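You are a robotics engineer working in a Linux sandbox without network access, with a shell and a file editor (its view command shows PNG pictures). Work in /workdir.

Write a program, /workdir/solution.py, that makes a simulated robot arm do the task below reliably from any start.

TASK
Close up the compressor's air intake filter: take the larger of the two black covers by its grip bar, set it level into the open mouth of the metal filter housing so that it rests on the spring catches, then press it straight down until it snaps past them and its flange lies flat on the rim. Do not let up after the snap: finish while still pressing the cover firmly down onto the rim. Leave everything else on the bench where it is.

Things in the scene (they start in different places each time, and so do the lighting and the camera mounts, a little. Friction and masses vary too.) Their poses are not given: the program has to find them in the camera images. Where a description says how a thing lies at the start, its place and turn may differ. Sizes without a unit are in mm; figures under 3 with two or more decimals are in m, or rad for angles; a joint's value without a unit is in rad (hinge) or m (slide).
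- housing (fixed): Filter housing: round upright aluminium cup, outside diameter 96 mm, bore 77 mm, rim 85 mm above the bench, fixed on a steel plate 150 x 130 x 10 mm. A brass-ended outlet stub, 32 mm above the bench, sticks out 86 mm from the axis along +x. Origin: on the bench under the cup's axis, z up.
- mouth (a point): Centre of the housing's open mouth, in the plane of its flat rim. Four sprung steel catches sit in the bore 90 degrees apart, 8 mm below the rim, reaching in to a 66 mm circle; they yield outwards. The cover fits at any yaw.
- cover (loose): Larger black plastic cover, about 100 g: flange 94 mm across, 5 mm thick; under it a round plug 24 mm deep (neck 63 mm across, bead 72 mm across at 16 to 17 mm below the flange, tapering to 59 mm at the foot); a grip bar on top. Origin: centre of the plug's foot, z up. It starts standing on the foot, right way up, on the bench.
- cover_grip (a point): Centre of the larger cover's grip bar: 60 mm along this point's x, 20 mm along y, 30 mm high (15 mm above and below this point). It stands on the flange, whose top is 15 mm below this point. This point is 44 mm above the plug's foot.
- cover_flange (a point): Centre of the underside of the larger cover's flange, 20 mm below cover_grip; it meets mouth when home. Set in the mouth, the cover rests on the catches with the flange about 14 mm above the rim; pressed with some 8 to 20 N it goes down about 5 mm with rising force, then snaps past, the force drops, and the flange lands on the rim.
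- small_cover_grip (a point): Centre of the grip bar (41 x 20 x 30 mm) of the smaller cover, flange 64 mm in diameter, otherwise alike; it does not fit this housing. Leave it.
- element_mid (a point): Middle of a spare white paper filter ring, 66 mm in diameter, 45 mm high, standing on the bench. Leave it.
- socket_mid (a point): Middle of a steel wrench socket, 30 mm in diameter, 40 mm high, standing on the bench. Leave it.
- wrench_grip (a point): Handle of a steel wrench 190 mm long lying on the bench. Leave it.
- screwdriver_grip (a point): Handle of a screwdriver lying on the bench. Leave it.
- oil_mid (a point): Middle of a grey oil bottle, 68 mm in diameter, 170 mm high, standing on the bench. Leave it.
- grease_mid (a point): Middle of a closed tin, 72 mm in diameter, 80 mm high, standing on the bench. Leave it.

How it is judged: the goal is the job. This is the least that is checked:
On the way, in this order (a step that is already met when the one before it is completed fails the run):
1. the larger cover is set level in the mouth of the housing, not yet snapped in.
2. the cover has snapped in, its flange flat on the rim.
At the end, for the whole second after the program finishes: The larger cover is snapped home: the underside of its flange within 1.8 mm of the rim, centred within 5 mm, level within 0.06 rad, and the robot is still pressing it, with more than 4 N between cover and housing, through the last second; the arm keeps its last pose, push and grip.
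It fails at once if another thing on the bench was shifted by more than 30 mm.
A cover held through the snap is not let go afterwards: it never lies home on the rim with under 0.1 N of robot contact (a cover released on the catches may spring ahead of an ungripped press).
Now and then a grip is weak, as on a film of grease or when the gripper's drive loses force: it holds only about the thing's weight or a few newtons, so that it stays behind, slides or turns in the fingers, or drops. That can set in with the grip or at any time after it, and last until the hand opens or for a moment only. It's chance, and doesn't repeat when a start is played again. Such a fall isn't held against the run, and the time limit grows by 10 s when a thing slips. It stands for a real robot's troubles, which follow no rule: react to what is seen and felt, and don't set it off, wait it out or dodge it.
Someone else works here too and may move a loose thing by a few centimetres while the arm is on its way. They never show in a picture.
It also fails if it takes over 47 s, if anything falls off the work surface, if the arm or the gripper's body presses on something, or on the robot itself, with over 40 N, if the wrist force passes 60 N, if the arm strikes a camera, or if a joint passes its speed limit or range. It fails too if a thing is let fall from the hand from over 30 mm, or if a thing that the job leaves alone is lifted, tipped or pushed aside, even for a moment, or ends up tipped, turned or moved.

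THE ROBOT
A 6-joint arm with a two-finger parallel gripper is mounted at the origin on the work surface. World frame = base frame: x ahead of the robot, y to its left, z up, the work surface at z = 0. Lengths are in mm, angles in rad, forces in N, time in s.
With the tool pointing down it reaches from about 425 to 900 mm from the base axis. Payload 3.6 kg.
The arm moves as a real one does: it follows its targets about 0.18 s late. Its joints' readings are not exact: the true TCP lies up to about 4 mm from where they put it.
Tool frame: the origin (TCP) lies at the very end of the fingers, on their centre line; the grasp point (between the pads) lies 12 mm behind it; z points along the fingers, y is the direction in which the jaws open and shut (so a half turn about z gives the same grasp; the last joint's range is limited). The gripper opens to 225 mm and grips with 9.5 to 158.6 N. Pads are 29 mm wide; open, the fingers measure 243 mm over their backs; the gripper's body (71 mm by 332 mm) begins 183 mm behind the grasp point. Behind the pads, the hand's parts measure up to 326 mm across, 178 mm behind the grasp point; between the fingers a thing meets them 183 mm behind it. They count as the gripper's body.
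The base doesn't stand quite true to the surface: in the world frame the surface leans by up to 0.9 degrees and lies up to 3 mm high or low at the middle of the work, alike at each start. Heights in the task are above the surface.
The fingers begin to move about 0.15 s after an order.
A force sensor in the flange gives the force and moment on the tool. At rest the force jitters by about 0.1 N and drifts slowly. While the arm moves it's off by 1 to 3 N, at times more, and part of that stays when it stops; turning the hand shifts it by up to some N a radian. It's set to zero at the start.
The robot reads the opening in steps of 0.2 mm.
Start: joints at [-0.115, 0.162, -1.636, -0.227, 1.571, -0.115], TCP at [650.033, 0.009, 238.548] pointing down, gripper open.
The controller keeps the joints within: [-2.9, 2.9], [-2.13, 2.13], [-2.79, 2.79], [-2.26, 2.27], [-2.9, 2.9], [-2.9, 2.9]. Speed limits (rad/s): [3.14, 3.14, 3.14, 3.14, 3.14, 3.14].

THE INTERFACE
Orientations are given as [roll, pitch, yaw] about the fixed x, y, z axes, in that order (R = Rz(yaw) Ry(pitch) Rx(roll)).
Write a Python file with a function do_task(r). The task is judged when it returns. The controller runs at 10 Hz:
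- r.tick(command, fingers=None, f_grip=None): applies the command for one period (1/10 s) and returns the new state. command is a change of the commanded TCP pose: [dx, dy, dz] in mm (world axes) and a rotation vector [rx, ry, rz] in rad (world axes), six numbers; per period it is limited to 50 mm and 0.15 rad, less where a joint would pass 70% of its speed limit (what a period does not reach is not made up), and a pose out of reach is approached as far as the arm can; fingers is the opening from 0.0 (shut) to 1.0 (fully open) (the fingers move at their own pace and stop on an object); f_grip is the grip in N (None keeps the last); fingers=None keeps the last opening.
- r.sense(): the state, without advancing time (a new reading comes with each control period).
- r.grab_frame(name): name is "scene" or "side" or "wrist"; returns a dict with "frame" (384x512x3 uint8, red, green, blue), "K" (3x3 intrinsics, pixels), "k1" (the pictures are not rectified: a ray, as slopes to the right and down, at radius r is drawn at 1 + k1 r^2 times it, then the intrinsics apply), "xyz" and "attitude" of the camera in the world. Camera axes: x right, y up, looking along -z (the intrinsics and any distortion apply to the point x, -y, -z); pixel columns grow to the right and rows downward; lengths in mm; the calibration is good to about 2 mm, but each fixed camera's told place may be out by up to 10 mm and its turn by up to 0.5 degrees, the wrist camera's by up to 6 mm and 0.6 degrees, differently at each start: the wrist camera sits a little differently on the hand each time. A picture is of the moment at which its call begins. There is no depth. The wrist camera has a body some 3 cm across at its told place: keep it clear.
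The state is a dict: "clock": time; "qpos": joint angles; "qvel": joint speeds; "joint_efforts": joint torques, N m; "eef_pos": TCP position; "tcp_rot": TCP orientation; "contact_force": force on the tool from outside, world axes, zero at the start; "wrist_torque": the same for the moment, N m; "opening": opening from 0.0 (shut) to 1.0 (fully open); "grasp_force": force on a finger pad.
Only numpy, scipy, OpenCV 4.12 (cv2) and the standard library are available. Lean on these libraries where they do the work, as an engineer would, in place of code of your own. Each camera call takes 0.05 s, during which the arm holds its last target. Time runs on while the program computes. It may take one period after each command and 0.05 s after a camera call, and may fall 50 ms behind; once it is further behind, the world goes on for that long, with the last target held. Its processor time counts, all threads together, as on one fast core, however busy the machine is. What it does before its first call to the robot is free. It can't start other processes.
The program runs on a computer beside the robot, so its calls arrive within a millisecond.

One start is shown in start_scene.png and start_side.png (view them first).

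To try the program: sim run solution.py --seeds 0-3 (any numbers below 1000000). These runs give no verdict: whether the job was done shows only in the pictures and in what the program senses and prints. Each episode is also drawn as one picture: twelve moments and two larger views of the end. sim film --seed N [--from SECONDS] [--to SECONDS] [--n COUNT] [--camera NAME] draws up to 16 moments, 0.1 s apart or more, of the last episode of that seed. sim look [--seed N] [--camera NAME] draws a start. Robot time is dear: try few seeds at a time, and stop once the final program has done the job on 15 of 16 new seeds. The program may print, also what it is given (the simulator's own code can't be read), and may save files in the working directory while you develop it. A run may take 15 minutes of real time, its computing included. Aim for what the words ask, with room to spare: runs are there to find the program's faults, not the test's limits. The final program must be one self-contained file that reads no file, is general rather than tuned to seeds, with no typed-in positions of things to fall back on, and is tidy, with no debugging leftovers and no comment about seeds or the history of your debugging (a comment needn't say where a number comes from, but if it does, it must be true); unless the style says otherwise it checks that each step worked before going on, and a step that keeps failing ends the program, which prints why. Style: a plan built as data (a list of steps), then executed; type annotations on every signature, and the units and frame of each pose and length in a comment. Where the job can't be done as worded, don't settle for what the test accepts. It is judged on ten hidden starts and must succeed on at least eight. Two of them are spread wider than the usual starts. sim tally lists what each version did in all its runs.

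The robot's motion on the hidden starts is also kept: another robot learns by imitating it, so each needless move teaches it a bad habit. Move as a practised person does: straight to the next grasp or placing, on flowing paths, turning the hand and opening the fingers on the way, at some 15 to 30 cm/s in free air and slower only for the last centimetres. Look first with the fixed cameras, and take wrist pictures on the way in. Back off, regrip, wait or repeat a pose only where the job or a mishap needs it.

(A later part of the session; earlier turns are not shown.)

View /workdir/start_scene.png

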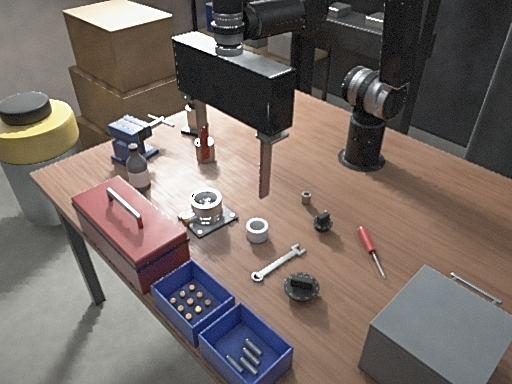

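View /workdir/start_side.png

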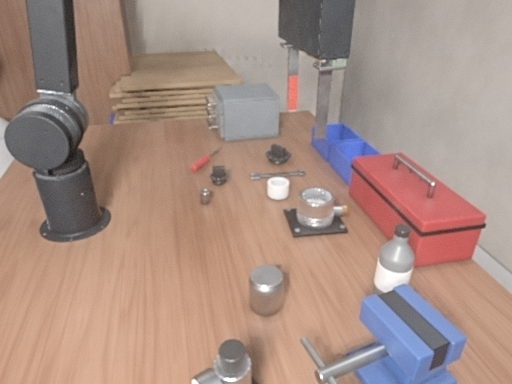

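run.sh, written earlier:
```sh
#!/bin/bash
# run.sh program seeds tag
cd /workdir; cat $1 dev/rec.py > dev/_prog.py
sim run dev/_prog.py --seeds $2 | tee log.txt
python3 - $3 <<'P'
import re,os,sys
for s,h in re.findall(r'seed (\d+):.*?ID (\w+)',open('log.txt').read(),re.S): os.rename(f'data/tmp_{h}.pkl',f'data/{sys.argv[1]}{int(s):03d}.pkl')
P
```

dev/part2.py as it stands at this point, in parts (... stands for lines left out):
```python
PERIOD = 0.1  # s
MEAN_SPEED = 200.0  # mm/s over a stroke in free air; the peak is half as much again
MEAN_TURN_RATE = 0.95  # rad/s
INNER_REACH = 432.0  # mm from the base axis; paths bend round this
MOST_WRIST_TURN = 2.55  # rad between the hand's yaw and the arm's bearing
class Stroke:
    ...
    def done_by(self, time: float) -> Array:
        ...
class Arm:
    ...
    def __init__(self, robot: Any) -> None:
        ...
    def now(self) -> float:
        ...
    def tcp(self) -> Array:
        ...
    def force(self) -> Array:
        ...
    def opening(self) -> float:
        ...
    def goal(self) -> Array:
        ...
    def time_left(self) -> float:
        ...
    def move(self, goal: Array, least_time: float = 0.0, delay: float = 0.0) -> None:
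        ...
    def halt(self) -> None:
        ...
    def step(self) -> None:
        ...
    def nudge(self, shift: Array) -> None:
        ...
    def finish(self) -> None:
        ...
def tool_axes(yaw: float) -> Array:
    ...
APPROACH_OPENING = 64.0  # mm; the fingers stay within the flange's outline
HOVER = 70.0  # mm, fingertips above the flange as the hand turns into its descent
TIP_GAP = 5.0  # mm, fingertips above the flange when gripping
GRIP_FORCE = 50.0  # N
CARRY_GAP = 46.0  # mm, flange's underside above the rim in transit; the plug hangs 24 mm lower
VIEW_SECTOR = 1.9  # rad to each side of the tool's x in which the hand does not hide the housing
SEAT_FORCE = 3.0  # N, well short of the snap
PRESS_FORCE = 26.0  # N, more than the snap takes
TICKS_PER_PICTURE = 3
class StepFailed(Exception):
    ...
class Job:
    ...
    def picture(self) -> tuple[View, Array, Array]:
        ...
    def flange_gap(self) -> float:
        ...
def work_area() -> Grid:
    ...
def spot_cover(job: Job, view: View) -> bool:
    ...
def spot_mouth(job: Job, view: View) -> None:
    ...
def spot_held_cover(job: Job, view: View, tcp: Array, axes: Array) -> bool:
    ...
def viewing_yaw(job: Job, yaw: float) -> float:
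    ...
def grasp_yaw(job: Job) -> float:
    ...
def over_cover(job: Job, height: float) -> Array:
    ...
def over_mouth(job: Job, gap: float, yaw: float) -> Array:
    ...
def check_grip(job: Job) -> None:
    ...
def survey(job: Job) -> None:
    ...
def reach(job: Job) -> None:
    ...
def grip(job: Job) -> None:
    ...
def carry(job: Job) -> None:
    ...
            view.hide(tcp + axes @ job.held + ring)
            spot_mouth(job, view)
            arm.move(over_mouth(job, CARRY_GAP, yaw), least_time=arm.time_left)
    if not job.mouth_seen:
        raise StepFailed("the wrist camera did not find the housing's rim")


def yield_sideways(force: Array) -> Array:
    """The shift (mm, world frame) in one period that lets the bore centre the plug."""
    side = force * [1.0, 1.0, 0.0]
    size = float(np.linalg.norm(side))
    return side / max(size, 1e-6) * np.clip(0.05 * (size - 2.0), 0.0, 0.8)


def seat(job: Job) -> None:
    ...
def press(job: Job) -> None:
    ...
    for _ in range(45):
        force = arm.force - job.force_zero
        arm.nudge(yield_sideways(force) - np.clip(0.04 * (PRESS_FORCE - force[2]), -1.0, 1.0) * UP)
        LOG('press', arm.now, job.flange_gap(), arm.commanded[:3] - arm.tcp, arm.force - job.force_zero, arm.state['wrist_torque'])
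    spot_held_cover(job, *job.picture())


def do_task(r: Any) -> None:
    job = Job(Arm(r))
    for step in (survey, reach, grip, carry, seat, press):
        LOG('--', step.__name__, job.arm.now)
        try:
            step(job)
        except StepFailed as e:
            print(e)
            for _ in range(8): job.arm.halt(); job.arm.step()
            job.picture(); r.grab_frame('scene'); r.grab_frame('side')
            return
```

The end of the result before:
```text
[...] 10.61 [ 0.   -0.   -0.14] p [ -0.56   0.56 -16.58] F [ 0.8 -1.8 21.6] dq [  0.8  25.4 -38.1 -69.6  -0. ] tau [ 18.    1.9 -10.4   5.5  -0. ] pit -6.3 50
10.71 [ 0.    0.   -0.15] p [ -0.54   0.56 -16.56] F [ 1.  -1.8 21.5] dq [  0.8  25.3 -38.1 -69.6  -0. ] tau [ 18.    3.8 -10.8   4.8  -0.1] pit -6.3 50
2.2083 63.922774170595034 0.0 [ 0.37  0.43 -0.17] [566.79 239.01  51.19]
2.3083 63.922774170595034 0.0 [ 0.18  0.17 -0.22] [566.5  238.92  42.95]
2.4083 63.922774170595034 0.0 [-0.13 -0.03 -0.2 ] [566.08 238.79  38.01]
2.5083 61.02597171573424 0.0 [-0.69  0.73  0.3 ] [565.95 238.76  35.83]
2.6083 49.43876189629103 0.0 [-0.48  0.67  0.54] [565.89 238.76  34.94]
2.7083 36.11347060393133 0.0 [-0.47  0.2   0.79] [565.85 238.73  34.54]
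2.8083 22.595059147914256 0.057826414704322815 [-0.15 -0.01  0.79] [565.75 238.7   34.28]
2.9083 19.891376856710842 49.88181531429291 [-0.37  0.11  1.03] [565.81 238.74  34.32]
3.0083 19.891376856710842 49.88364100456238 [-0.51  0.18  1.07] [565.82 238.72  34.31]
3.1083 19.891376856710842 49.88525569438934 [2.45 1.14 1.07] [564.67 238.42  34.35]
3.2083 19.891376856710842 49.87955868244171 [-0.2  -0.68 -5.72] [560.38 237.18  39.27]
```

```bash
cd /workdir/dev; python3 - <<'E'
s=open('part2.py').read()
a=s.index('def yield_sideways'); b=s.index('def do_task')
s=s[:a]+'''def push(job: Job, force_goal: float, gain: float, centring: bool) -> Array:
    """One period of pushing down towards `force_goal` (N). Returns the force (N, world frame).

    The target leads the measured TCP by `gain` mm per newton still missing, so the arm creeps
    while it is free and comes to rest at the wanted force. With `centring`, it also gives way
    to the side force with which the bore and the catches centre the plug.
    """
    arm = job.arm
    force = arm.force - job.force_zero
    side = float(np.hypot(*force[:2]))
    shift = centring * force / max(side, 1e-6) * np.clip(0.05 * (side - 3.0), 0.0, 0.6)
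    shift[2] = arm.tcp[2] - np.clip(gain * (force_goal - force[2]), -1.0, MOST_LEAD) - arm.commanded[2]
    arm.nudge(shift)
    LOG('push', arm.now, job.flange_gap(), arm.commanded[:3] - arm.tcp, arm.force - job.force_zero, arm.state['wrist_torque'])
    return arm.force - job.force_zero

MOST_LEAD = 3.0
def seat(job: Job) -> None:
    """Lowers the plug into the mouth until it rests on the catches."""
    arm = job.arm
    arm.move(over_mouth(job, REST_GAP + 5.0, arm.goal[3]), least_time=0.8)
    while arm.time_left > 1e-3:
        arm.step()
        check_grip(job)
    job.force_zero = arm.force
    while arm.tcp[2]-arm.commanded[2] > MOST_LEAD+1:
        arm.nudge(-0.5*UP)
    while push(job, 12.0, 0.25, True)[2] < SEAT_FORCE:
        if job.flange_gap() < 2.0:
            raise StepFailed("the cover met no catches")


def press(job: Job) -> None:
    """Presses the cover past the catches and keeps it pressed on the rim."""
    arm = job.arm
    n=0
    for _ in range(60):
        f=push(job, 30.0, 0.1, job.flange_gap()>6)
        n+= job.flange_gap()<4 and f[2]>15
        if n>=6: break
    for _ in range(25):
        arm.step(); LOG('hold', arm.now, job.flange_gap(), arm.commanded[:3] - arm.tcp, arm.force - job.force_zero, arm.state['wrist_torque'])
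    spot_held_cover(job, *job.picture())
    z=arm.tcp[2]; arm.jaws=34
    for _ in range(4): arm.step()
    for _ in range(25):
        if push(job,10,0.2,False)[2]>4: break
    LOG('touch',z-arm.tcp[2],job.held[2])


'''+s[b:]
open('part2.py','w').write(s)
E
cat part1.py part2.py log.py > v.py; ./run.sh dev/v.py 2-4 a
```

```text
seed 2: ran (18.02 s, 0.22 s of it while the program computed)
  peaks (forces smoothed over 0.04 s; joint_speed as a share of its limit): {'wrist_N': 20.22, 'joint_speed': 0.54}; upsets: ['cover was moved 19 mm at 1.2 s']
  printed:
    -- survey 0.0
    survey [663.0, 180.0, 29.0] 108.0 [471.0, -273.0, 85.0] [3.16, -3.29, -1.33]
    -- reach 0.37
    cover 0.72 2.18 [655.68, 171.36, 21.47] 0.82 108.0 3.47 -12.68 0.15
    cover 1.07 1.78 [656.27, 172.04, 22.55] 0.65 108.0 1.93 -13.01 0.15
    cover 1.42 1.98 [673.86, 162.57, 23.97] 0.71 108.0 3.27 -12.89 0.15
    cover 1.77 2.01 [674.51, 161.82, 24.58] 0.78 108.0 2.97 -12.71 0.15
    cover 2.12 1.78 [674.72, 161.41, 24.91] 0.65 108.0 3.37 -12.35 0.15
    -- grip 2.42
    -- carry 3.02
    held 3.37 [0.44, -1.11, 3.81] 0.72 [-0.22, 0.15]
    held 3.72 [0.3, -0.9, 5.29] 0.72 [-0.21, 0.15]
    held 4.07 [0.17, -1.07, 5.65] 0.72 [-0.21, 0.16]
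    held 4.42 [0.24, -0.83, 5.64] 0.71 [-0.21, 0.16]
    held 4.77 [0.29, -0.87, 5.64] 0.75 [-0.21, 0.17]
    mouth 4.77 0.55 [460.4, -290.75, 84.85] 0.4
    held 5.12 [0.22, -0.99, 5.59] 0.75 [-0.21, 0.17]
    mouth 5.12 1.21 [460.04, -290.77, 82.87] 0.93
    held 5.47 [0.22, -0.97, 5.7] 0.69 [-0.21, 0.18]
    mouth 5.47 1.0 [460.96, -290.18, 83.99] 0.67
    -- seat 5.57
    push 6.57 19.78 [-0.3, -0.04, -1.72] [-0.23, -0.25, 0.23] [0.03, -0.05, 0.02]
    push 6.67 19.04 [-0.36, 0.02, -2.21] [-0.43, -0.51, 0.49] [0.04, -0.03, 0.01]
    push 6.77 18.18 [-0.37, 0.05, -2.01] [0.38, -0.22, 0.2] [0.03, -0.04, 0.01]
    push 6.87 17.27 [-0.34, 0.03, -2.05] [0.19, -0.45, 0.86] [0.04, -0.03, 0.0]
    push 6.97 16.41 [-0.34, 0.04, -1.92] [0.03, -0.38, 0.55] [0.04, -0.04, 0.01]
    push 7.07 15.57 [-0.32, 0.03, -2.02] [0.0, -0.53, 0.66] [0.04, -0.04, 0.01]
    push 7.17 14.73 [-0.34, 0.04, -1.99] [0.04, -0.34, 0.54] [0.05, -0.03, 0.01]
    push 7.27 13.87 [-0.35, 0.03, -2.01] [-0.3, 0.55, 2.08] [0.32, -0.05, -0.0]
    push 7.37 13.37 [-0.61, 0.13, -1.98] [-1.55, 7.36, 10.63] [2.51, 0.46, -0.08]
    -- press 7.37
    push 7.47 13.1 [-0.85, 0.42, -1.67] [-2.84, 12.88, 17.26] [4.37, 1.02, -0.12]
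    push 7.57 12.74 [-0.86, 0.77, -0.9] [3.18, 4.54, 0.68] [1.8, -1.36, 0.1]
    push 7.67 12.05 [-0.26, 0.4, -2.24] [3.55, 5.87, 2.07] [2.31, -1.42, 0.08]
    push 7.77 11.2 [-0.05, 0.45, -1.95] [2.48, 7.43, 3.85] [2.87, -1.05, 0.03]
    push 7.87 10.51 [-0.1, 0.69, -1.92] [1.08, 8.27, 7.04] [3.06, -0.59, 0.03]
    push 7.97 10.05 [-0.27, 1.0, -1.83] [1.25, 8.87, 9.67] [3.33, -0.45, 0.01]
    push 8.07 9.7 [-0.37, 1.32, -1.69] [1.14, 9.63, 11.0] [3.44, -0.46, 0.03]
    push 8.17 9.51 [-0.41, 1.63, -1.7] [1.53, 9.2, 11.54] [3.45, -0.57, 0.03]
    push 8.27 9.37 [-0.37, 1.95, -1.71] [1.81, 9.59, 11.75] [3.45, -0.77, 0.07]
    push 8.37 9.31 [-0.32, 2.29, -1.77] [1.69, 9.91, 12.94] [3.57, -0.72, 0.09]
    push 8.47 9.27 [-0.27, 2.64, -1.66] [1.99, 9.97, 13.96] [3.63, -0.72, 0.08]
    push 8.57 9.19 [-0.16, 2.97, -1.53] [3.2, 8.52, 12.33] [3.18, -1.19, 0.15]
    push 8.67 9.15 [-0.05, 3.2, -1.73] [2.94, 7.08, 12.01] [2.68, -1.08, 0.14]
    push 8.77 9.09 [0.0, 3.29, -1.74] [0.74, 4.42, 11.75] [1.67, -0.41, 0.08]
    push 8.87 9.02 [-0.01, 3.23, -1.76] [0.25, 3.49, 12.22] [1.25, -0.05, 0.04]
    push 8.97 8.99 [-0.02, 3.21, -1.74] [-0.56, 2.82, 12.24] [1.03, 0.2, 0.02]
    push 9.07 8.98 [-0.06, 3.18, -1.77] [-0.73, 2.62, 12.6] [1.06, 0.26, -0.01]
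    push 9.17 8.96 [-0.05, 3.18, -1.72] [-0.92, 2.92, 12.77] [1.03, 0.31, -0.0]
    push 9.27 8.95 [-0.06, 3.17, -1.72] [-0.87, 2.85, 12.89] [1.01, 0.3, 0.01]
    push 9.37 8.94 [-0.04, 3.17, -1.7] [-0.99, 2.98, 12.4] [1.02, 0.31, 0.01]
    push 9.47 8.95 [-0.07, 3.16, -1.77] [-0.94, 2.9, 12.64] [1.02, 0.32, 0.01]
    push 9.57 8.95 [-0.05, 3.18, -1.74] [-0.73, 3.02, 12.84] [1.01, 0.31, 0.01]
    push 9.67 8.96 [-0.07, 3.18, -1.72] [-0.93, 2.98, 12.66] [1.02, 0.33, 0.01]
    push 9.77 8.96 [-0.08, 3.19, -1.74] [-0.58, 2.92, 12.65] [0.99, 0.33, 0.0]
    push 9.87 8.94 [-0.06, 3.18, -1.71] [-0.92, 2.81, 12.72] [1.0, 0.33, 0.0]
    push 9.97 8.96 [-0.08, 3.19, -1.75] [-0.96, 2.67, 12.68] [0.99, 0.33, -0.0]
    push 10.07 8.95 [-0.07, 3.19, -1.72] [-1.01, 2.45, 12.57] [0.97, 0.32, -0.0]
    push 10.17 8.96 [-0.07, 3.19, -1.76] [-1.0, 2.81, 12.77] [0.99, 0.32, -0.0]
    push 10.27 8.95 [-0.07, 3.18, -1.71] [-0.81, 2.61, 12.53] [0.99, 0.32, -0.0]
    push 10.37 8.96 [-0.07, 3.18, -1.76] [-0.99, 2.8, 12.8] [0.99, 0.34, 0.0]
    push 10.47 8.98 [-0.08, 3.2, -1.74] [-0.99, 2.61, 12.71] [0.99, 0.33, 0.01]
    push 10.57 8.96 [-0.07, 3.2, -1.71] [-0.81, 2.73, 12.58] [1.0, 0.32, -0.01]
    push 10.67 8.96 [-0.07, 3.19, -1.74] [-0.82, 2.76, 12.48] [0.99, 0.32, -0.01]
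    push 10.77 8.97 [-0.07, 3.2, -1.76] [-0.94, 2.42, 12.64] [0.99, 0.32, -0.0]
    push 10.87 8.95 [-0.07, 3.19, -1.72] [-0.95, 2.71, 12.42] [0.99, 0.33, 0.0]
    push 10.97 8.97 [-0.09, 3.19, -1.77] [-1.12, 2.89, 12.65] [0.97, 0.33, -0.0]
    push 11.07 8.96 [-0.07, 3.2, -1.73] [-1.07, 2.56, 12.67] [0.97, 0.33, -0.01]
    push 11.17 8.97 [-0.08, 3.2, -1.74] [-1.04, 2.62, 12.69] [0.98, 0.33, 0.0]
    push 11.27 8.95 [-0.07, 3.19, -1.71] [-0.7, 2.43, 12.65] [0.98, 0.34, 0.0]
    push 11.37 8.97 [-0.07, 3.2, -1.75] [-0.68, 2.62, 12.75] [0.98, 0.35, 0.01]
    push 11.47 8.95 [-0.06, 3.19, -1.7] [-0.91, 2.63, 12.41] [0.97, 0.32, -0.0]
    push 11.57 8.95 [-0.07, 3.18, -1.76] [-1.11, 2.51, 12.43] [0.98, 0.33, -0.01]
    push 11.67 8.96 [-0.08, 3.19, -1.77] [-0.95, 2.6, 12.76] [0.98, 0.32, -0.0]
    push 11.77 8.96 [-0.08, 3.2, -1.72] [-1.05, 2.84, 12.68] [0.98, 0.32, -0.0]
    push 11.87 8.95 [-0.07, 3.2, -1.72] [-0.65, 2.88, 12.6] [0.99, 0.33, 0.0]
    push 11.97 8.96 [-0.07, 3.21, -1.75] [-0.96, 2.66, 12.64] [1.0, 0.32, -0.01]
    push 12.07 8.94 [-0.06, 3.18, -1.72] [-0.94, 2.49, 12.54] [0.97, 0.33, -0.01]
    push 12.17 8.96 [-0.07, 3.19, -1.76] [-0.93, 3.02, 12.51] [0.99, 0.33, 0.01]
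    push 12.27 8.95 [-0.07, 3.2, -1.74] [-0.71, 2.61, 12.89] [0.98, 0.32, 0.0]
    push 12.37 8.95 [-0.08, 3.19, -1.71] [-1.07, 2.63, 12.51] [0.99, 0.33, -0.01]
    push 12.47 8.94 [-0.07, 3.19, -1.74] [-0.87, 2.43, 12.55] [0.98, 0.34, 0.01]
    push 12.57 8.97 [-0.09, 3.21, -1.77] [-0.7, 2.51, 12.43] [0.98, 0.33, -0.0]
    push 12.67 8.95 [-0.07, 3.2, -1.74] [-1.16, 2.52, 12.43] [0.98, 0.32, -0.01]
    push 12.77 8.95 [-0.07, 3.21, -1.76] [-0.89, 2.76, 12.72] [0.98, 0.33, -0.01]
    push 12.87 8.95 [-0.06, 3.19, -1.72] [-0.98, 2.86, 12.97] [0.99, 0.32, -0.0]
    push 12.97 8.95 [-0.08, 3.19, -1.71] [-0.84, 2.6, 12.82] [0.98, 0.33, 0.01]
    push 13.07 8.95 [-0.08, 3.2, -1.72] [-0.82, 2.57, 12.36] [1.0, 0.32, 0.0]
    push 13.17 8.96 [-0.08, 3.21, -1.77] [-0.92, 2.68, 12.91] [0.99, 0.33, 0.0]
    push 13.27 8.97 [-0.08, 3.21, -1.72] [-0.86, 2.66, 12.51] [0.97, 0.31, 0.0]
    push 13.37 8.94 [-0.07, 3.19, -1.73] [-1.07, 2.69, 12.63] [0.98, 0.31, 0.0]
    hold 13.47 8.96 [-0.08, 3.2, -1.75] [-1.12, 2.75, 12.56] [0.99, 0.32, 0.0]
    hold 13.57 8.95 [-0.07, 3.19, -1.73] [-1.28, 2.87, 12.7] [0.98, 0.32, 0.0]
    hold 13.67 8.95 [-0.07, 3.2, -1.73] [-0.81, 2.6, 12.73] [0.98, 0.33, -0.0]
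    hold 13.77 8.96 [-0.08, 3.2, -1.74] [-0.82, 2.82, 12.38] [0.98, 0.33, 0.0]
    hold 13.87 8.96 [-0.08, 3.2, -1.74] [-0.67, 2.69, 12.66] [0.99, 0.32, -0.0]
    hold 13.97 8.95 [-0.08, 3.21, -1.74] [-0.84, 2.62, 12.92] [0.99, 0.32, 0.0]
    hold 14.07 8.96 [-0.07, 3.22, -1.74] [-0.77, 2.6, 12.74] [0.98, 0.33, 0.0]
    hold 14.17 8.96 [-0.07, 3.21, -1.75] [-0.93, 2.59, 12.63] [1.01, 0.34, -0.01]
    hold 14.27 8.97 [-0.08, 3.22, -1.75] [-1.0, 2.82, 12.75] [0.98, 0.31, -0.0]
    hold 14.37 8.94 [-0.06, 3.19, -1.73] [-0.88, 2.87, 12.52] [0.98, 0.33, -0.01]
    hold 14.47 8.96 [-0.07, 3.2, -1.74] [-1.05, 2.88, 12.79] [0.99, 0.34, 0.01]
    hold 14.57 8.96 [-0.08, 3.19, -1.75] [-0.61, 2.64, 12.52] [0.99, 0.33, 0.0]
    hold 14.67 8.94 [-0.06, 3.19, -1.72] [-0.59, 3.03, 12.86] [0.98, 0.33, 0.0]
    hold 14.77 8.95 [-0.08, 3.19, -1.73] [-0.76, 2.52, 12.65] [0.98, 0.33, 0.01]
    hold 14.87 8.96 [-0.08, 3.2, -1.74] [-0.7, 2.61, 12.67] [0.98, 0.33, 0.0]
    hold 14.97 8.95 [-0.08, 3.2, -1.74] [-0.91, 2.69, 12.59] [0.99, 0.32, -0.0]
    hold 15.07 8.96 [-0.09, 3.19, -1.74] [-0.97, 2.75, 12.89] [0.97, 0.33, -0.0]
    hold 15.17 8.96 [-0.08, 3.19, -1.74] [-0.91, 2.81, 12.6] [0.97, 0.34, -0.0]
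    hold 15.27 8.96 [-0.09, 3.19, -1.74] [-0.85, 2.64, 12.65] [0.98, 0.33, -0.0]
    hold 15.37 8.96 [-0.08, 3.2, -1.75] [-0.86, 2.71, 12.76] [0.99, 0.34, 0.01]
    hold 15.47 8.97 [-0.09, 3.22, -1.75] [-0.84, 2.67, 12.76] [0.97, 0.34, -0.0]
    hold 15.57 8.96 [-0.08, 3.2, -1.74] [-0.88, 3.11, 12.69] [0.98, 0.32, -0.01]
    hold 15.67 8.96 [-0.08, 3.2, -1.75] [-0.6, 2.84, 12.83] [0.99, 0.33, -0.01]
    hold 15.77 8.95 [-0.07, 3.21, -1.74] [-0.84, 2.94, 12.83] [0.99, 0.32, 0.0]
    hold 15.87 8.95 [-0.06, 3.2, -1.73] [-1.04, 3.11, 12.7] [0.99, 0.32, 0.01]
    held 15.92 [-0.03, -0.9, 6.83] 0.64 [-0.21, 0.18]
    push 16.42 7.01 [-0.42, 0.92, -1.65] [0.35, -0.53, 2.89] [0.02, -0.08, 0.01]
    push 16.52 6.4 [-0.31, 0.56, -0.81] [0.11, -0.63, 1.4] [0.03, -0.03, 0.02]
    push 16.62 5.9 [-0.07, 0.14, -1.21] [-0.07, -1.2, 2.53] [-0.28, -0.23, 0.03]
    push 16.72 5.57 [-0.14, 0.07, -1.17] [0.44, -1.76, 4.78] [-0.37, -0.11, 0.03]
    touch 2.26 6.83
    ID a5bf56
seed 3: ran (18.41 s, 0.21 s of it while the program computed)
  peaks (forces smoothed over 0.04 s; joint_speed as a share of its limit): {'wrist_N': 18.67, 'joint_speed': 0.2}; upsets: ['cover was moved 25 mm at 1.1 s']
  printed:
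    -- survey 0.0
    mouth 0.28 0.59 [572.55, -189.05, 81.65] 0.42
    survey [609.0, 306.0, 29.0] 57.0 [582.0, -189.0, 85.0] [-0.25, -1.26, 3.08]
    -- reach 0.36
    cover 0.71 1.39 [596.73, 310.57, 27.9] 0.38 60.0 2.31 -0.8 0.2
    cover 1.06 2.22 [595.71, 311.23, 23.86] 0.88 60.0 2.19 -0.64 0.18
    cover 1.41 2.19 [583.61, 329.07, 25.84] 0.88 60.0 2.5 -0.44 0.17
    cover 1.76 2.21 [584.82, 326.4, 25.77] 0.92 60.0 3.14 -0.42 0.16
    cover 2.11 1.97 [585.96, 324.85, 25.88] 0.76 60.0 3.5 -0.63 0.14
    -- grip 2.61
    -- carry 3.21
    held 3.56 [-0.74, -1.21, 5.53] 0.71 [-0.01, 0.13]
    held 3.91 [-1.21, -1.13, 6.18] 0.76 [-0.02, 0.15]
    held 4.26 [-1.24, -1.05, 6.64] 0.74 [-0.08, 0.15]
    held 4.61 [-1.24, -1.16, 6.5] 0.74 [-0.19, 0.16]
    held 4.96 [-1.36, -1.22, 7.09] 0.71 [0.2, 0.17]
    held 5.31 [-1.56, -1.31, 7.78] 0.74 [0.06, 0.18]
    held 5.66 [-2.0, -1.55, 8.05] 0.61 [-0.07, 0.18]
    mouth 5.66 0.99 [572.5, -189.98, 82.19] 0.72
    -- seat 5.96
    push 6.96 19.87 [-0.37, 0.07, -1.72] [-0.51, -0.23, 0.47] [0.01, 0.01, -0.01]
    push 7.06 19.16 [-0.39, 0.1, -2.17] [-0.25, -0.62, 0.8] [0.01, 0.0, 0.02]
    push 7.16 18.34 [-0.4, 0.11, -1.98] [-0.38, -0.74, 0.61] [-0.0, 0.0, -0.0]
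    push 7.26 17.46 [-0.34, 0.09, -1.96] [-0.13, -0.71, 0.27] [-0.01, -0.01, 0.01]
    push 7.36 16.65 [-0.33, 0.09, -2.13] [-0.57, -0.51, 0.11] [-0.01, -0.0, -0.01]
    push 7.46 15.75 [-0.32, 0.08, -2.07] [-0.74, -0.58, 0.32] [-0.0, 0.01, 0.01]
    push 7.56 14.85 [-0.31, 0.08, -2.02] [-0.28, -0.62, 0.33] [0.0, 0.01, -0.02]
    push 7.66 13.98 [-0.31, 0.09, -2.04] [-0.32, -0.67, 0.5] [-0.02, 0.0, 0.01]
    push 7.76 13.11 [-0.32, 0.07, -2.0] [-0.41, -0.55, 0.6] [0.01, -0.01, 0.0]
    push 7.86 12.23 [-0.29, 0.06, -1.97] [-1.12, -0.31, 0.83] [0.1, 0.23, -0.0]
    push 7.96 11.29 [-0.18, 0.02, -1.85] [-1.13, -0.31, 0.69] [0.16, 0.31, -0.0]
    push 8.06 10.48 [-0.19, 0.0, -2.02] [-2.49, 0.85, 3.02] [0.49, 0.84, 0.01]
    -- press 8.06
    push 8.16 9.72 [-0.24, 0.04, -1.94] [-5.21, 1.84, 6.02] [0.86, 1.67, 0.03]
    push 8.26 9.12 [-0.44, 0.12, -1.8] [-8.06, 2.67, 9.76] [1.11, 2.51, 0.03]
    push 8.36 8.65 [-0.69, 0.2, -1.56] [-8.57, 2.65, 11.49] [1.22, 2.82, 0.04]
    push 8.46 8.41 [-0.96, 0.3, -1.61] [-8.35, 2.81, 12.53] [1.3, 2.75, 0.04]
    push 8.56 8.25 [-1.21, 0.35, -1.59] [-7.31, 2.88, 12.57] [1.24, 2.48, 0.04]
    push 8.66 8.1 [-1.38, 0.43, -1.58] [-6.84, 2.51, 12.95] [1.05, 2.19, 0.05]
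    push 8.76 7.98 [-1.54, 0.5, -1.59] [-7.86, 2.51, 15.96] [0.94, 2.55, 0.04]
    push 8.86 7.88 [-1.78, 0.55, -1.3] [-7.49, 1.91, 17.2] [0.82, 2.45, 0.0]
    push 8.96 7.83 [-1.99, 0.64, -1.23] [-7.22, 1.79, 18.51] [0.66, 2.25, -0.01]
    push 9.06 7.66 [-2.04, 0.62, -0.98] [-5.12, 0.35, 15.67] [0.1, 1.48, 0.0]
    push 9.16 7.54 [-2.06, 0.59, -1.32] [-4.67, -0.03, 16.87] [-0.01, 1.44, 0.0]
    push 9.26 7.39 [-2.05, 0.64, -1.16] [-2.96, 0.89, 14.93] [0.42, 0.8, 0.06]
    push 9.36 7.18 [-1.83, 0.62, -1.29] [-2.61, 1.14, 14.63] [0.57, 0.67, 0.01]
    push 9.46 7.09 [-1.8, 0.66, -1.45] [-3.24, 1.45, 15.19] [0.69, 0.83, -0.03]
    push 9.56 7.03 [-1.83, 0.7, -1.42] [-3.45, 1.38, 16.01] [0.77, 1.0, -0.02]
    push 9.66 7.01 [-1.87, 0.72, -1.37] [-3.63, 1.83, 16.23] [0.79, 1.07, -0.02]
    push 9.76 6.98 [-1.91, 0.73, -1.35] [-3.17, 1.54, 15.86] [0.69, 0.9, -0.01]
    push 9.86 6.98 [-1.95, 0.76, -1.42] [-3.66, 1.52, 16.05] [0.7, 0.89, -0.0]
    push 9.96 6.94 [-1.97, 0.77, -1.36] [-3.08, 1.48, 15.77] [0.67, 0.79, 0.0]
    push 10.06 6.93 [-2.0, 0.77, -1.42] [-3.16, 1.48, 16.23] [0.63, 0.79, -0.0]
    push 10.16 6.91 [-2.01, 0.78, -1.35] [-2.91, 1.58, 16.28] [0.61, 0.81, -0.02]
    push 10.26 6.89 [-2.01, 0.78, -1.35] [-2.96, 1.11, 16.63] [0.6, 0.78, 0.0]
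    push 10.36 6.89 [-2.03, 0.79, -1.34] [-2.87, 1.1, 16.68] [0.59, 0.78, -0.01]
    push 10.46 6.9 [-2.03, 0.79, -1.34] [-3.11, 1.23, 16.79] [0.58, 0.78, 0.0]
    push 10.56 6.9 [-2.06, 0.79, -1.32] [-2.94, 1.57, 16.64] [0.58, 0.78, 0.0]
    push 10.66 6.9 [-2.05, 0.81, -1.34] [-2.91, 1.21, 16.98] [0.57, 0.74, -0.0]
    push 10.76 6.9 [-2.06, 0.8, -1.3] [-2.97, 1.35, 16.74] [0.56, 0.73, -0.01]
    push 10.86 6.89 [-2.07, 0.81, -1.32] [-2.69, 1.28, 16.71] [0.56, 0.72, -0.01]
    push 10.96 6.88 [-2.07, 0.8, -1.32] [-2.9, 1.24, 17.14] [0.55, 0.7, -0.0]
    push 11.06 6.89 [-2.09, 0.82, -1.3] [-2.97, 1.35, 17.1] [0.56, 0.68, 0.0]
    push 11.16 6.89 [-2.09, 0.82, -1.28] [-2.7, 1.3, 16.95] [0.53, 0.68, 0.0]
    push 11.26 6.89 [-2.09, 0.82, -1.31] [-2.64, 1.18, 17.03] [0.54, 0.7, -0.01]
    push 11.36 6.9 [-2.1, 0.83, -1.31] [-2.8, 1.25, 16.85] [0.54, 0.7, -0.02]
    push 11.46 6.88 [-2.09, 0.83, -1.29] [-2.61, 1.02, 16.84] [0.54, 0.69, 0.01]
    push 11.56 6.89 [-2.1, 0.82, -1.33] [-2.7, 1.2, 16.64] [0.55, 0.68, -0.0]
    push 11.66 6.9 [-2.11, 0.82, -1.34] [-2.77, 1.33, 17.13] [0.54, 0.69, 0.01]
    push 11.76 6.89 [-2.11, 0.82, -1.27] [-2.82, 1.3, 16.86] [0.55, 0.69, -0.0]
    push 11.86 6.89 [-2.1, 0.82, -1.32] [-2.65, 1.14, 16.8] [0.55, 0.68, 0.01]
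    push 11.96 6.89 [-2.1, 0.81, -1.32] [-2.79, 1.44, 16.87] [0.54, 0.69, -0.0]
    push 12.06 6.87 [-2.1, 0.82, -1.3] [-2.73, 1.26, 17.25] [0.54, 0.69, 0.0]
    push 12.16 6.89 [-2.1, 0.82, -1.29] [-2.82, 1.2, 16.73] [0.54, 0.7, -0.01]
    push 12.26 6.9 [-2.12, 0.84, -1.34] [-2.43, 1.35, 17.16] [0.54, 0.69, -0.0]
    push 12.36 6.9 [-2.13, 0.83, -1.29] [-2.39, 1.34, 17.07] [0.55, 0.67, -0.02]
    push 12.46 6.9 [-2.13, 0.81, -1.29] [-2.72, 1.07, 16.97] [0.54, 0.7, -0.0]
    push 12.56 6.87 [-2.1, 0.82, -1.28] [-2.79, 1.2, 17.12] [0.54, 0.68, -0.01]
    push 12.66 6.89 [-2.12, 0.83, -1.31] [-2.61, 1.34, 16.78] [0.55, 0.69, -0.01]
    push 12.76 6.89 [-2.13, 0.83, -1.32] [-3.08, 1.48, 17.06] [0.55, 0.69, -0.02]
    push 12.86 6.88 [-2.13, 0.83, -1.29] [-2.61, 1.24, 16.8] [0.55, 0.7, -0.0]
    push 12.96 6.88 [-2.13, 0.82, -1.31] [-2.73, 1.31, 17.06] [0.54, 0.7, -0.0]
    push 13.06 6.88 [-2.13, 0.83, -1.3] [-2.83, 1.22, 16.66] [0.55, 0.68, -0.0]
    push 13.16 6.88 [-2.13, 0.84, -1.33] [-2.92, 1.35, 16.84] [0.54, 0.7, 0.0]
    push 13.26 6.9 [-2.15, 0.84, -1.34] [-2.86, 1.24, 16.68] [0.54, 0.69, 0.0]
    push 13.36 6.89 [-2.15, 0.86, -1.32] [-2.71, 1.32, 17.06] [0.55, 0.68, -0.0]
    push 13.46 6.9 [-2.16, 0.86, -1.3] [-2.51, 1.33, 16.89] [0.54, 0.69, 0.01]
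    push 13.56 6.89 [-2.15, 0.84, -1.3] [-2.86, 1.33, 16.59] [0.54, 0.69, -0.0]
    push 13.66 6.88 [-2.15, 0.84, -1.33] [-2.79, 1.48, 16.93] [0.53, 0.69, -0.01]
    push 13.76 6.91 [-2.18, 0.87, -1.34] [-2.72, 1.49, 16.94] [0.55, 0.69, -0.02]
    push 13.86 6.91 [-2.19, 0.87, -1.3] [-2.66, 1.09, 16.9] [0.53, 0.7, 0.0]
    push 13.96 6.88 [-2.18, 0.85, -1.28] [-2.65, 1.46, 16.94] [0.54, 0.7, 0.0]
    push 14.06 6.9 [-2.18, 0.87, -1.32] [-2.98, 1.2, 17.07] [0.54, 0.69, 0.0]
    hold 14.16 6.89 [-2.17, 0.88, -1.31] [-2.72, 1.35, 17.06] [0.54, 0.69, -0.0]
    hold 14.26 6.88 [-2.17, 0.83, -1.3] [-2.91, 1.3, 16.98] [0.55, 0.68, -0.0]
    hold 14.36 6.87 [-2.16, 0.85, -1.3] [-2.92, 1.33, 17.09] [0.54, 0.7, -0.0]
    hold 14.46 6.89 [-2.17, 0.86, -1.32] [-2.77, 1.24, 16.84] [0.55, 0.69, -0.01]
    hold 14.56 6.89 [-2.17, 0.85, -1.32] [-2.6, 1.35, 16.5] [0.53, 0.68, 0.01]
    hold 14.66 6.88 [-2.16, 0.86, -1.31] [-2.81, 1.4, 16.98] [0.54, 0.68, 0.0]
    hold 14.76 6.88 [-2.17, 0.86, -1.31] [-2.77, 1.23, 16.78] [0.54, 0.68, -0.01]
    hold 14.86 6.88 [-2.17, 0.87, -1.31] [-2.5, 1.07, 16.89] [0.53, 0.68, -0.0]
    hold 14.96 6.88 [-2.15, 0.87, -1.31] [-2.7, 1.48, 16.89] [0.54, 0.69, 0.01]
    hold 15.06 6.9 [-2.17, 0.88, -1.33] [-2.77, 1.33, 17.19] [0.54, 0.69, -0.01]
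    hold 15.16 6.89 [-2.17, 0.85, -1.32] [-2.78, 1.24, 17.03] [0.54, 0.68, 0.01]
    hold 15.26 6.89 [-2.17, 0.86, -1.31] [-2.8, 1.31, 16.91] [0.54, 0.69, -0.01]
    hold 15.36 6.9 [-2.17, 0.87, -1.32] [-2.89, 1.25, 17.01] [0.55, 0.69, -0.01]
    hold 15.46 6.9 [-2.19, 0.84, -1.32] [-2.82, 1.54, 16.83] [0.54, 0.69, -0.01]
    hold 15.56 6.89 [-2.18, 0.84, -1.32] [-2.58, 1.38, 17.06] [0.54, 0.68, -0.02]
    hold 15.66 6.87 [-2.16, 0.86, -1.29] [-2.71, 1.01, 17.07] [0.55, 0.68, -0.0]
    hold 15.76 6.9 [-2.17, 0.87, -1.32] [-2.64, 1.17, 16.93] [0.54, 0.69, -0.01]
    hold 15.86 6.9 [-2.18, 0.87, -1.33] [-2.93, 1.47, 16.72] [0.53, 0.7, 0.0]
    hold 15.96 6.89 [-2.17, 0.87, -1.32] [-2.89, 1.3, 16.75] [0.54, 0.69, -0.01]
    hold 16.06 6.9 [-2.17, 0.87, -1.32] [-2.74, 1.12, 16.97] [0.55, 0.69, -0.0]
    hold 16.16 6.9 [-2.18, 0.86, -1.33] [-2.71, 1.55, 16.68] [0.54, 0.68, 0.0]
    hold 16.26 6.88 [-2.16, 0.87, -1.31] [-2.64, 1.19, 17.16] [0.54, 0.69, -0.01]
    hold 16.36 6.89 [-2.17, 0.86, -1.32] [-2.78, 1.23, 16.99] [0.54, 0.68, -0.0]
    hold 16.46 6.9 [-2.18, 0.87, -1.32] [-2.74, 1.46, 16.92] [0.54, 0.69, -0.0]
    hold 16.56 6.92 [-2.2, 0.88, -1.35] [-3.05, 1.36, 16.88] [0.55, 0.69, 0.01]
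    held 16.61 [-0.1, -1.78, 4.42] 0.56 [-0.22, 0.13]
    push 17.11 9.42 [-1.03, 0.31, -0.74] [0.42, 0.06, 6.73] [0.11, -0.18, 0.0]
    touch 1.13 4.42
    ID 2bcd54
seed 4: ran (17.5 s, 0.2 s of it while the program computed)
  peaks (forces smoothed over 0.04 s; joint_speed as a share of its limit): {'wrist_N': 17.46, 'joint_speed': 0.31}
  printed:
    -- survey 0.0
    mouth 0.27 0.93 [554.6, -124.15, 82.92] 0.72
    survey [414.0, 165.0, 29.0] 72.0 [554.6, -124.15, 82.92] [-0.92, -1.61, -4.74]
    -- reach 0.35
    cover 0.7 0.38 [540.95, 122.86, 31.48] 0.15 84.0 1.06 9.66 0.03
    cover 1.05 0.47 [416.13, 175.02, 29.16] 0.14 162.0 1.0 0.0 0.0
    cover 1.4 1.16 [415.5, 171.09, 26.96] 0.47 75.0 2.93 -14.58 0.11
    cover 1.75 1.95 [416.99, 170.28, 25.24] 0.85 75.0 2.71 14.87 0.11
    cover 2.1 1.83 [418.41, 169.86, 26.71] 0.68 75.0 4.32 14.85 0.09
    -- grip 2.4
    -- carry 3.0
    held 3.35 [-0.16, -0.99, 5.69] 0.72 [0.26, 0.11]
    held 3.7 [-0.52, -1.05, 6.22] 0.75 [0.25, 0.11]
    held 4.05 [-0.56, -1.01, 6.38] 0.75 [0.16, 0.11]
    held 4.4 [-0.75, -1.26, 7.33] 0.72 [-0.01, 0.11]
    held 4.75 [-0.55, -1.1, 6.8] 0.67 [-0.17, 0.11]
    mouth 4.75 0.79 [555.18, -125.06, 82.09] 0.62
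    -- seat 4.85
    push 5.85 20.12 [-0.6, 0.16, -1.48] [-0.45, -0.07, 0.69] [-0.06, -0.09, 0.03]
    push 5.95 19.51 [-0.53, 0.16, -2.22] [-0.43, -0.19, 0.92] [-0.06, -0.09, 0.02]
    push 6.05 18.72 [-0.48, 0.14, -1.98] [-0.01, 0.01, 0.72] [-0.07, -0.1, 0.03]
    push 6.15 17.88 [-0.41, 0.1, -1.98] [-0.0, -0.03, 0.46] [-0.06, -0.09, 0.03]
    push 6.25 17.04 [-0.36, 0.09, -2.05] [-0.26, -0.39, 0.95] [-0.06, -0.11, 0.03]
    push 6.35 16.17 [-0.33, 0.07, -1.89] [-0.54, -0.63, 0.93] [-0.08, -0.1, 0.05]
    push 6.45 15.36 [-0.32, 0.06, -1.96] [-0.1, -0.35, 0.87] [-0.05, -0.09, 0.02]
    push 6.55 14.53 [-0.3, 0.07, -1.95] [-0.33, -0.44, 0.97] [-0.04, -0.03, 0.04]
    push 6.65 13.68 [-0.27, 0.07, -1.91] [-0.39, -0.29, 1.28] [-0.04, -0.02, 0.04]
    push 6.75 12.9 [-0.3, 0.09, -1.9] [-1.4, -0.38, 2.4] [-0.1, 0.35, 0.05]
    push 6.85 12.28 [-0.39, 0.11, -1.77] [-3.97, 1.42, 7.01] [0.47, 1.21, 0.04]
    -- press 6.85
    push 6.95 11.81 [-0.54, 0.16, -1.84] [-5.71, 2.38, 10.39] [0.88, 1.93, 0.06]
    push 7.05 11.41 [-0.71, 0.2, -1.56] [-7.36, 3.27, 12.76] [1.14, 2.39, 0.07]
    push 7.15 11.2 [-0.94, 0.29, -1.51] [-7.55, 3.05, 13.89] [1.2, 2.5, 0.08]
    push 7.25 11.07 [-1.15, 0.41, -1.49] [-7.06, 3.07, 14.1] [1.12, 2.29, 0.08]
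    push 7.35 10.97 [-1.33, 0.49, -1.49] [-6.57, 2.82, 14.99] [1.04, 2.11, 0.08]
    push 7.45 10.87 [-1.49, 0.54, -1.4] [-6.63, 2.44, 16.18] [0.96, 2.03, 0.07]
    push 7.55 10.78 [-1.65, 0.61, -1.29] [-5.47, 2.34, 16.32] [0.83, 1.69, 0.09]
    push 7.65 10.72 [-1.75, 0.67, -1.31] [-5.06, 2.15, 17.12] [0.76, 1.58, 0.08]
    push 7.75 10.64 [-1.82, 0.69, -1.21] [-4.15, 1.95, 16.71] [0.72, 1.27, 0.09]
    push 7.85 10.59 [-1.86, 0.7, -1.27] [-3.86, 1.92, 17.67] [0.66, 1.19, 0.09]
    push 7.95 10.55 [-1.91, 0.74, -1.2] [-3.66, 2.32, 17.57] [0.65, 1.11, 0.09]
    push 8.05 10.51 [-1.93, 0.76, -1.2] [-2.82, 1.76, 17.11] [0.58, 0.86, 0.09]
    push 8.15 10.46 [-1.92, 0.75, -1.23] [-3.32, 1.86, 17.86] [0.59, 0.89, 0.1]
    push 8.25 10.4 [-1.91, 0.76, -1.16] [-2.66, 1.7, 17.26] [0.57, 0.76, 0.1]
    push 8.35 10.37 [-1.91, 0.75, -1.24] [-2.79, 1.84, 17.14] [0.61, 0.74, 0.12]
    push 8.45 10.36 [-1.9, 0.77, -1.28] [-2.65, 1.8, 17.09] [0.53, 0.78, 0.09]
    push 8.55 10.33 [-1.91, 0.77, -1.26] [-2.91, 1.78, 17.46] [0.56, 0.85, 0.1]
    push 8.65 10.3 [-1.91, 0.77, -1.22] [-2.91, 1.83, 17.63] [0.56, 0.87, 0.11]
    push 8.75 10.28 [-1.91, 0.79, -1.22] [-2.9, 2.05, 17.68] [0.57, 0.86, 0.1]
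    push 8.85 10.27 [-1.94, 0.79, -1.22] [-3.11, 1.99, 18.03] [0.57, 0.9, 0.09]
    push 8.95 10.28 [-1.98, 0.82, -1.21] [-3.14, 1.82, 18.52] [0.59, 0.9, 0.09]
    push 9.05 10.28 [-2.0, 0.82, -1.14] [-3.41, 2.07, 18.53] [0.57, 0.89, 0.11]
    push 9.15 10.27 [-2.04, 0.86, -1.14] [-3.02, 2.03, 18.43] [0.56, 0.86, 0.1]
    push 9.25 10.28 [-2.07, 0.88, -1.16] [-2.86, 1.75, 18.71] [0.54, 0.76, 0.11]
    push 9.35 10.23 [-2.03, 0.87, -1.08] [-2.33, 1.41, 17.47] [0.46, 0.47, 0.1]
    push 9.45 10.2 [-2.0, 0.85, -1.22] [-1.66, 1.28, 17.5] [0.47, 0.39, 0.12]
    push 9.55 10.14 [-1.93, 0.84, -1.19] [-1.47, 1.11, 17.23] [0.39, 0.4, 0.1]
    push 9.65 10.04 [-1.82, 0.8, -1.18] [-1.64, 1.09, 16.76] [0.41, 0.37, 0.11]
    push 9.75 10.0 [-1.78, 0.77, -1.29] [-2.19, 1.57, 16.6] [0.51, 0.62, 0.12]
    push 9.85 9.95 [-1.8, 0.78, -1.29] [-3.17, 1.51, 17.33] [0.65, 0.96, 0.11]
    push 9.95 9.96 [-1.84, 0.79, -1.27] [-3.22, 1.47, 17.47] [0.67, 1.03, 0.11]
    push 10.05 9.95 [-1.89, 0.81, -1.25] [-3.55, 1.75, 17.92] [0.63, 1.0, 0.11]
    push 10.15 9.94 [-1.91, 0.84, -1.19] [-3.28, 1.72, 17.7] [0.63, 0.94, 0.1]
    push 10.25 9.92 [-1.93, 0.84, -1.21] [-2.95, 1.72, 17.89] [0.6, 0.85, 0.11]
    push 10.35 9.92 [-1.94, 0.85, -1.22] [-2.44, 1.71, 17.83] [0.56, 0.77, 0.12]
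    push 10.45 9.88 [-1.9, 0.83, -1.17] [-2.02, 1.25, 16.58] [0.49, 0.46, 0.12]
    push 10.55 9.83 [-1.87, 0.81, -1.29] [-1.5, 1.36, 16.82] [0.49, 0.39, 0.15]
    push 10.65 9.77 [-1.78, 0.8, -1.26] [-1.71, 0.62, 15.94] [0.34, 0.34, 0.1]
    push 10.75 9.71 [-1.74, 0.79, -1.35] [-2.68, 0.89, 15.3] [0.25, 0.77, 0.05]
    push 10.85 9.66 [-1.72, 0.79, -1.41] [-2.91, 1.24, 15.39] [0.26, 0.82, 0.06]
    push 10.95 9.63 [-1.73, 0.79, -1.43] [-2.54, 0.29, 15.12] [0.2, 0.78, 0.07]
    push 11.05 9.59 [-1.71, 0.81, -1.45] [-2.27, 0.45, 14.43] [0.09, 0.61, 0.05]
    push 11.15 9.59 [-1.72, 0.81, -1.55] [-2.24, 0.34, 14.06] [0.07, 0.6, 0.05]
    push 11.25 9.56 [-1.72, 0.8, -1.57] [-2.16, 0.57, 14.24] [0.12, 0.65, 0.06]
    push 11.35 9.56 [-1.73, 0.79, -1.57] [-2.48, 0.48, 14.24] [0.13, 0.71, 0.06]
    push 11.45 9.54 [-1.72, 0.8, -1.56] [-2.48, 0.89, 14.67] [0.17, 0.74, 0.07]
    push 11.55 9.54 [-1.73, 0.8, -1.54] [-2.49, 0.85, 14.7] [0.24, 0.78, 0.07]
    push 11.65 9.51 [-1.71, 0.78, -1.5] [-2.52, 0.29, 14.5] [0.2, 0.76, 0.08]
    push 11.75 9.53 [-1.72, 0.79, -1.57] [-2.68, 0.62, 14.5] [0.15, 0.73, 0.05]
    push 11.85 9.54 [-1.74, 0.81, -1.56] [-2.62, 0.81, 14.79] [0.16, 0.75, 0.06]
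    push 11.95 9.54 [-1.73, 0.8, -1.52] [-2.54, 0.82, 14.53] [0.18, 0.73, 0.06]
    push 12.05 9.52 [-1.72, 0.79, -1.53] [-2.61, 0.88, 14.76] [0.24, 0.75, 0.07]
    push 12.15 9.52 [-1.72, 0.79, -1.52] [-2.52, 0.45, 14.51] [0.22, 0.77, 0.09]
    push 12.25 9.54 [-1.73, 0.79, -1.57] [-2.12, 1.01, 14.1] [0.16, 0.72, 0.06]
    push 12.35 9.52 [-1.72, 0.77, -1.58] [-2.42, 1.0, 14.43] [0.18, 0.73, 0.08]
    push 12.45 9.53 [-1.72, 0.8, -1.56] [-2.5, 0.72, 14.43] [0.18, 0.72, 0.06]
    push 12.55 9.53 [-1.74, 0.8, -1.56] [-2.39, 1.04, 14.42] [0.23, 0.78, 0.06]
    push 12.65 9.53 [-1.72, 0.8, -1.55] [-2.23, 0.88, 14.67] [0.21, 0.76, 0.06]
    push 12.75 9.53 [-1.72, 0.79, -1.53] [-2.48, 0.79, 14.65] [0.16, 0.72, 0.05]
    push 12.85 9.53 [-1.72, 0.78, -1.54] [-2.61, 0.82, 14.72] [0.17, 0.73, 0.06]
    hold 12.95 9.52 [-1.71, 0.8, -1.53] [-2.53, 0.77, 14.42] [0.18, 0.72, 0.05]
    hold 13.05 9.53 [-1.72, 0.82, -1.54] [-2.74, 1.06, 14.89] [0.23, 0.76, 0.06]
    hold 13.15 9.53 [-1.73, 0.79, -1.54] [-2.53, 0.71, 14.58] [0.22, 0.77, 0.08]
    hold 13.25 9.53 [-1.74, 0.78, -1.54] [-2.33, 0.96, 14.6] [0.15, 0.72, 0.06]
    hold 13.35 9.53 [-1.72, 0.79, -1.54] [-2.47, 0.72, 14.51] [0.17, 0.75, 0.07]
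    hold 13.45 9.53 [-1.73, 0.81, -1.54] [-2.29, 0.76, 14.74] [0.19, 0.72, 0.07]
    hold 13.55 9.52 [-1.72, 0.79, -1.53] [-2.59, 1.02, 14.5] [0.24, 0.77, 0.06]
    hold 13.65 9.54 [-1.73, 0.79, -1.55] [-2.39, 0.72, 14.58] [0.22, 0.77, 0.06]
    hold 13.75 9.53 [-1.73, 0.8, -1.54] [-2.27, 0.61, 14.33] [0.16, 0.73, 0.04]
    hold 13.85 9.54 [-1.74, 0.8, -1.55] [-2.56, 1.0, 14.44] [0.17, 0.74, 0.04]
    hold 13.95 9.54 [-1.74, 0.81, -1.55] [-2.54, 1.1, 14.74] [0.19, 0.72, 0.07]
    hold 14.05 9.52 [-1.72, 0.79, -1.53] [-2.5, 1.0, 14.52] [0.24, 0.77, 0.07]
    hold 14.15 9.54 [-1.74, 0.8, -1.55] [-2.45, 0.73, 14.73] [0.21, 0.77, 0.07]
    hold 14.25 9.53 [-1.73, 0.79, -1.54] [-2.22, 0.87, 14.43] [0.16, 0.73, 0.06]
    hold 14.35 9.53 [-1.73, 0.78, -1.54] [-2.3, 0.92, 14.62] [0.16, 0.73, 0.06]
    hold 14.45 9.55 [-1.75, 0.78, -1.56] [-2.55, 0.82, 14.5] [0.18, 0.73, 0.05]
    hold 14.55 9.53 [-1.73, 0.8, -1.54] [-2.49, 1.32, 14.55] [0.25, 0.75, 0.08]
    hold 14.65 9.54 [-1.72, 0.8, -1.54] [-2.61, 0.83, 14.67] [0.22, 0.77, 0.07]
    hold 14.75 9.53 [-1.72, 0.79, -1.54] [-2.28, 0.84, 14.54] [0.15, 0.74, 0.06]
    hold 14.85 9.52 [-1.71, 0.79, -1.53] [-2.62, 0.54, 14.75] [0.16, 0.73, 0.07]
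    hold 14.95 9.52 [-1.72, 0.79, -1.53] [-2.45, 0.87, 14.68] [0.18, 0.71, 0.07]
    hold 15.05 9.53 [-1.73, 0.8, -1.53] [-2.37, 0.73, 14.34] [0.23, 0.78, 0.05]
    hold 15.15 9.54 [-1.74, 0.8, -1.55] [-2.6, 0.64, 14.68] [0.21, 0.77, 0.07]
    hold 15.25 9.52 [-1.73, 0.79, -1.53] [-2.36, 0.94, 14.3] [0.16, 0.73, 0.07]
    hold 15.35 9.54 [-1.74, 0.78, -1.55] [-2.34, 0.42, 14.51] [0.16, 0.75, 0.06]
    held 15.4 [-0.36, -1.03, 7.5] 0.57 [0.24, 0.12]
    push 15.9 7.98 [-0.8, 0.45, -1.37] [0.76, -0.92, 3.26] [-0.29, -0.34, 0.06]
    push 16.0 7.75 [-0.55, 0.37, -1.12] [0.36, -0.98, 2.9] [-0.29, -0.31, 0.04]
    push 16.1 7.47 [-0.25, 0.26, -1.14] [-0.09, -0.92, 2.93] [-0.23, -0.25, 0.03]
    push 16.2 7.31 [-0.1, 0.19, -1.25] [0.14, -0.87, 4.3] [-0.29, -0.32, 0.04]
    touch 1.54 7.5
    ID 21c28a
seed 2 drawn, picture: /workdir/pics/film_35_2.png
seed 3 drawn, picture: /workdir/pics/film_35_3.png
seed 4 drawn, picture: /workdir/pics/film_35_4.png
3 run
```

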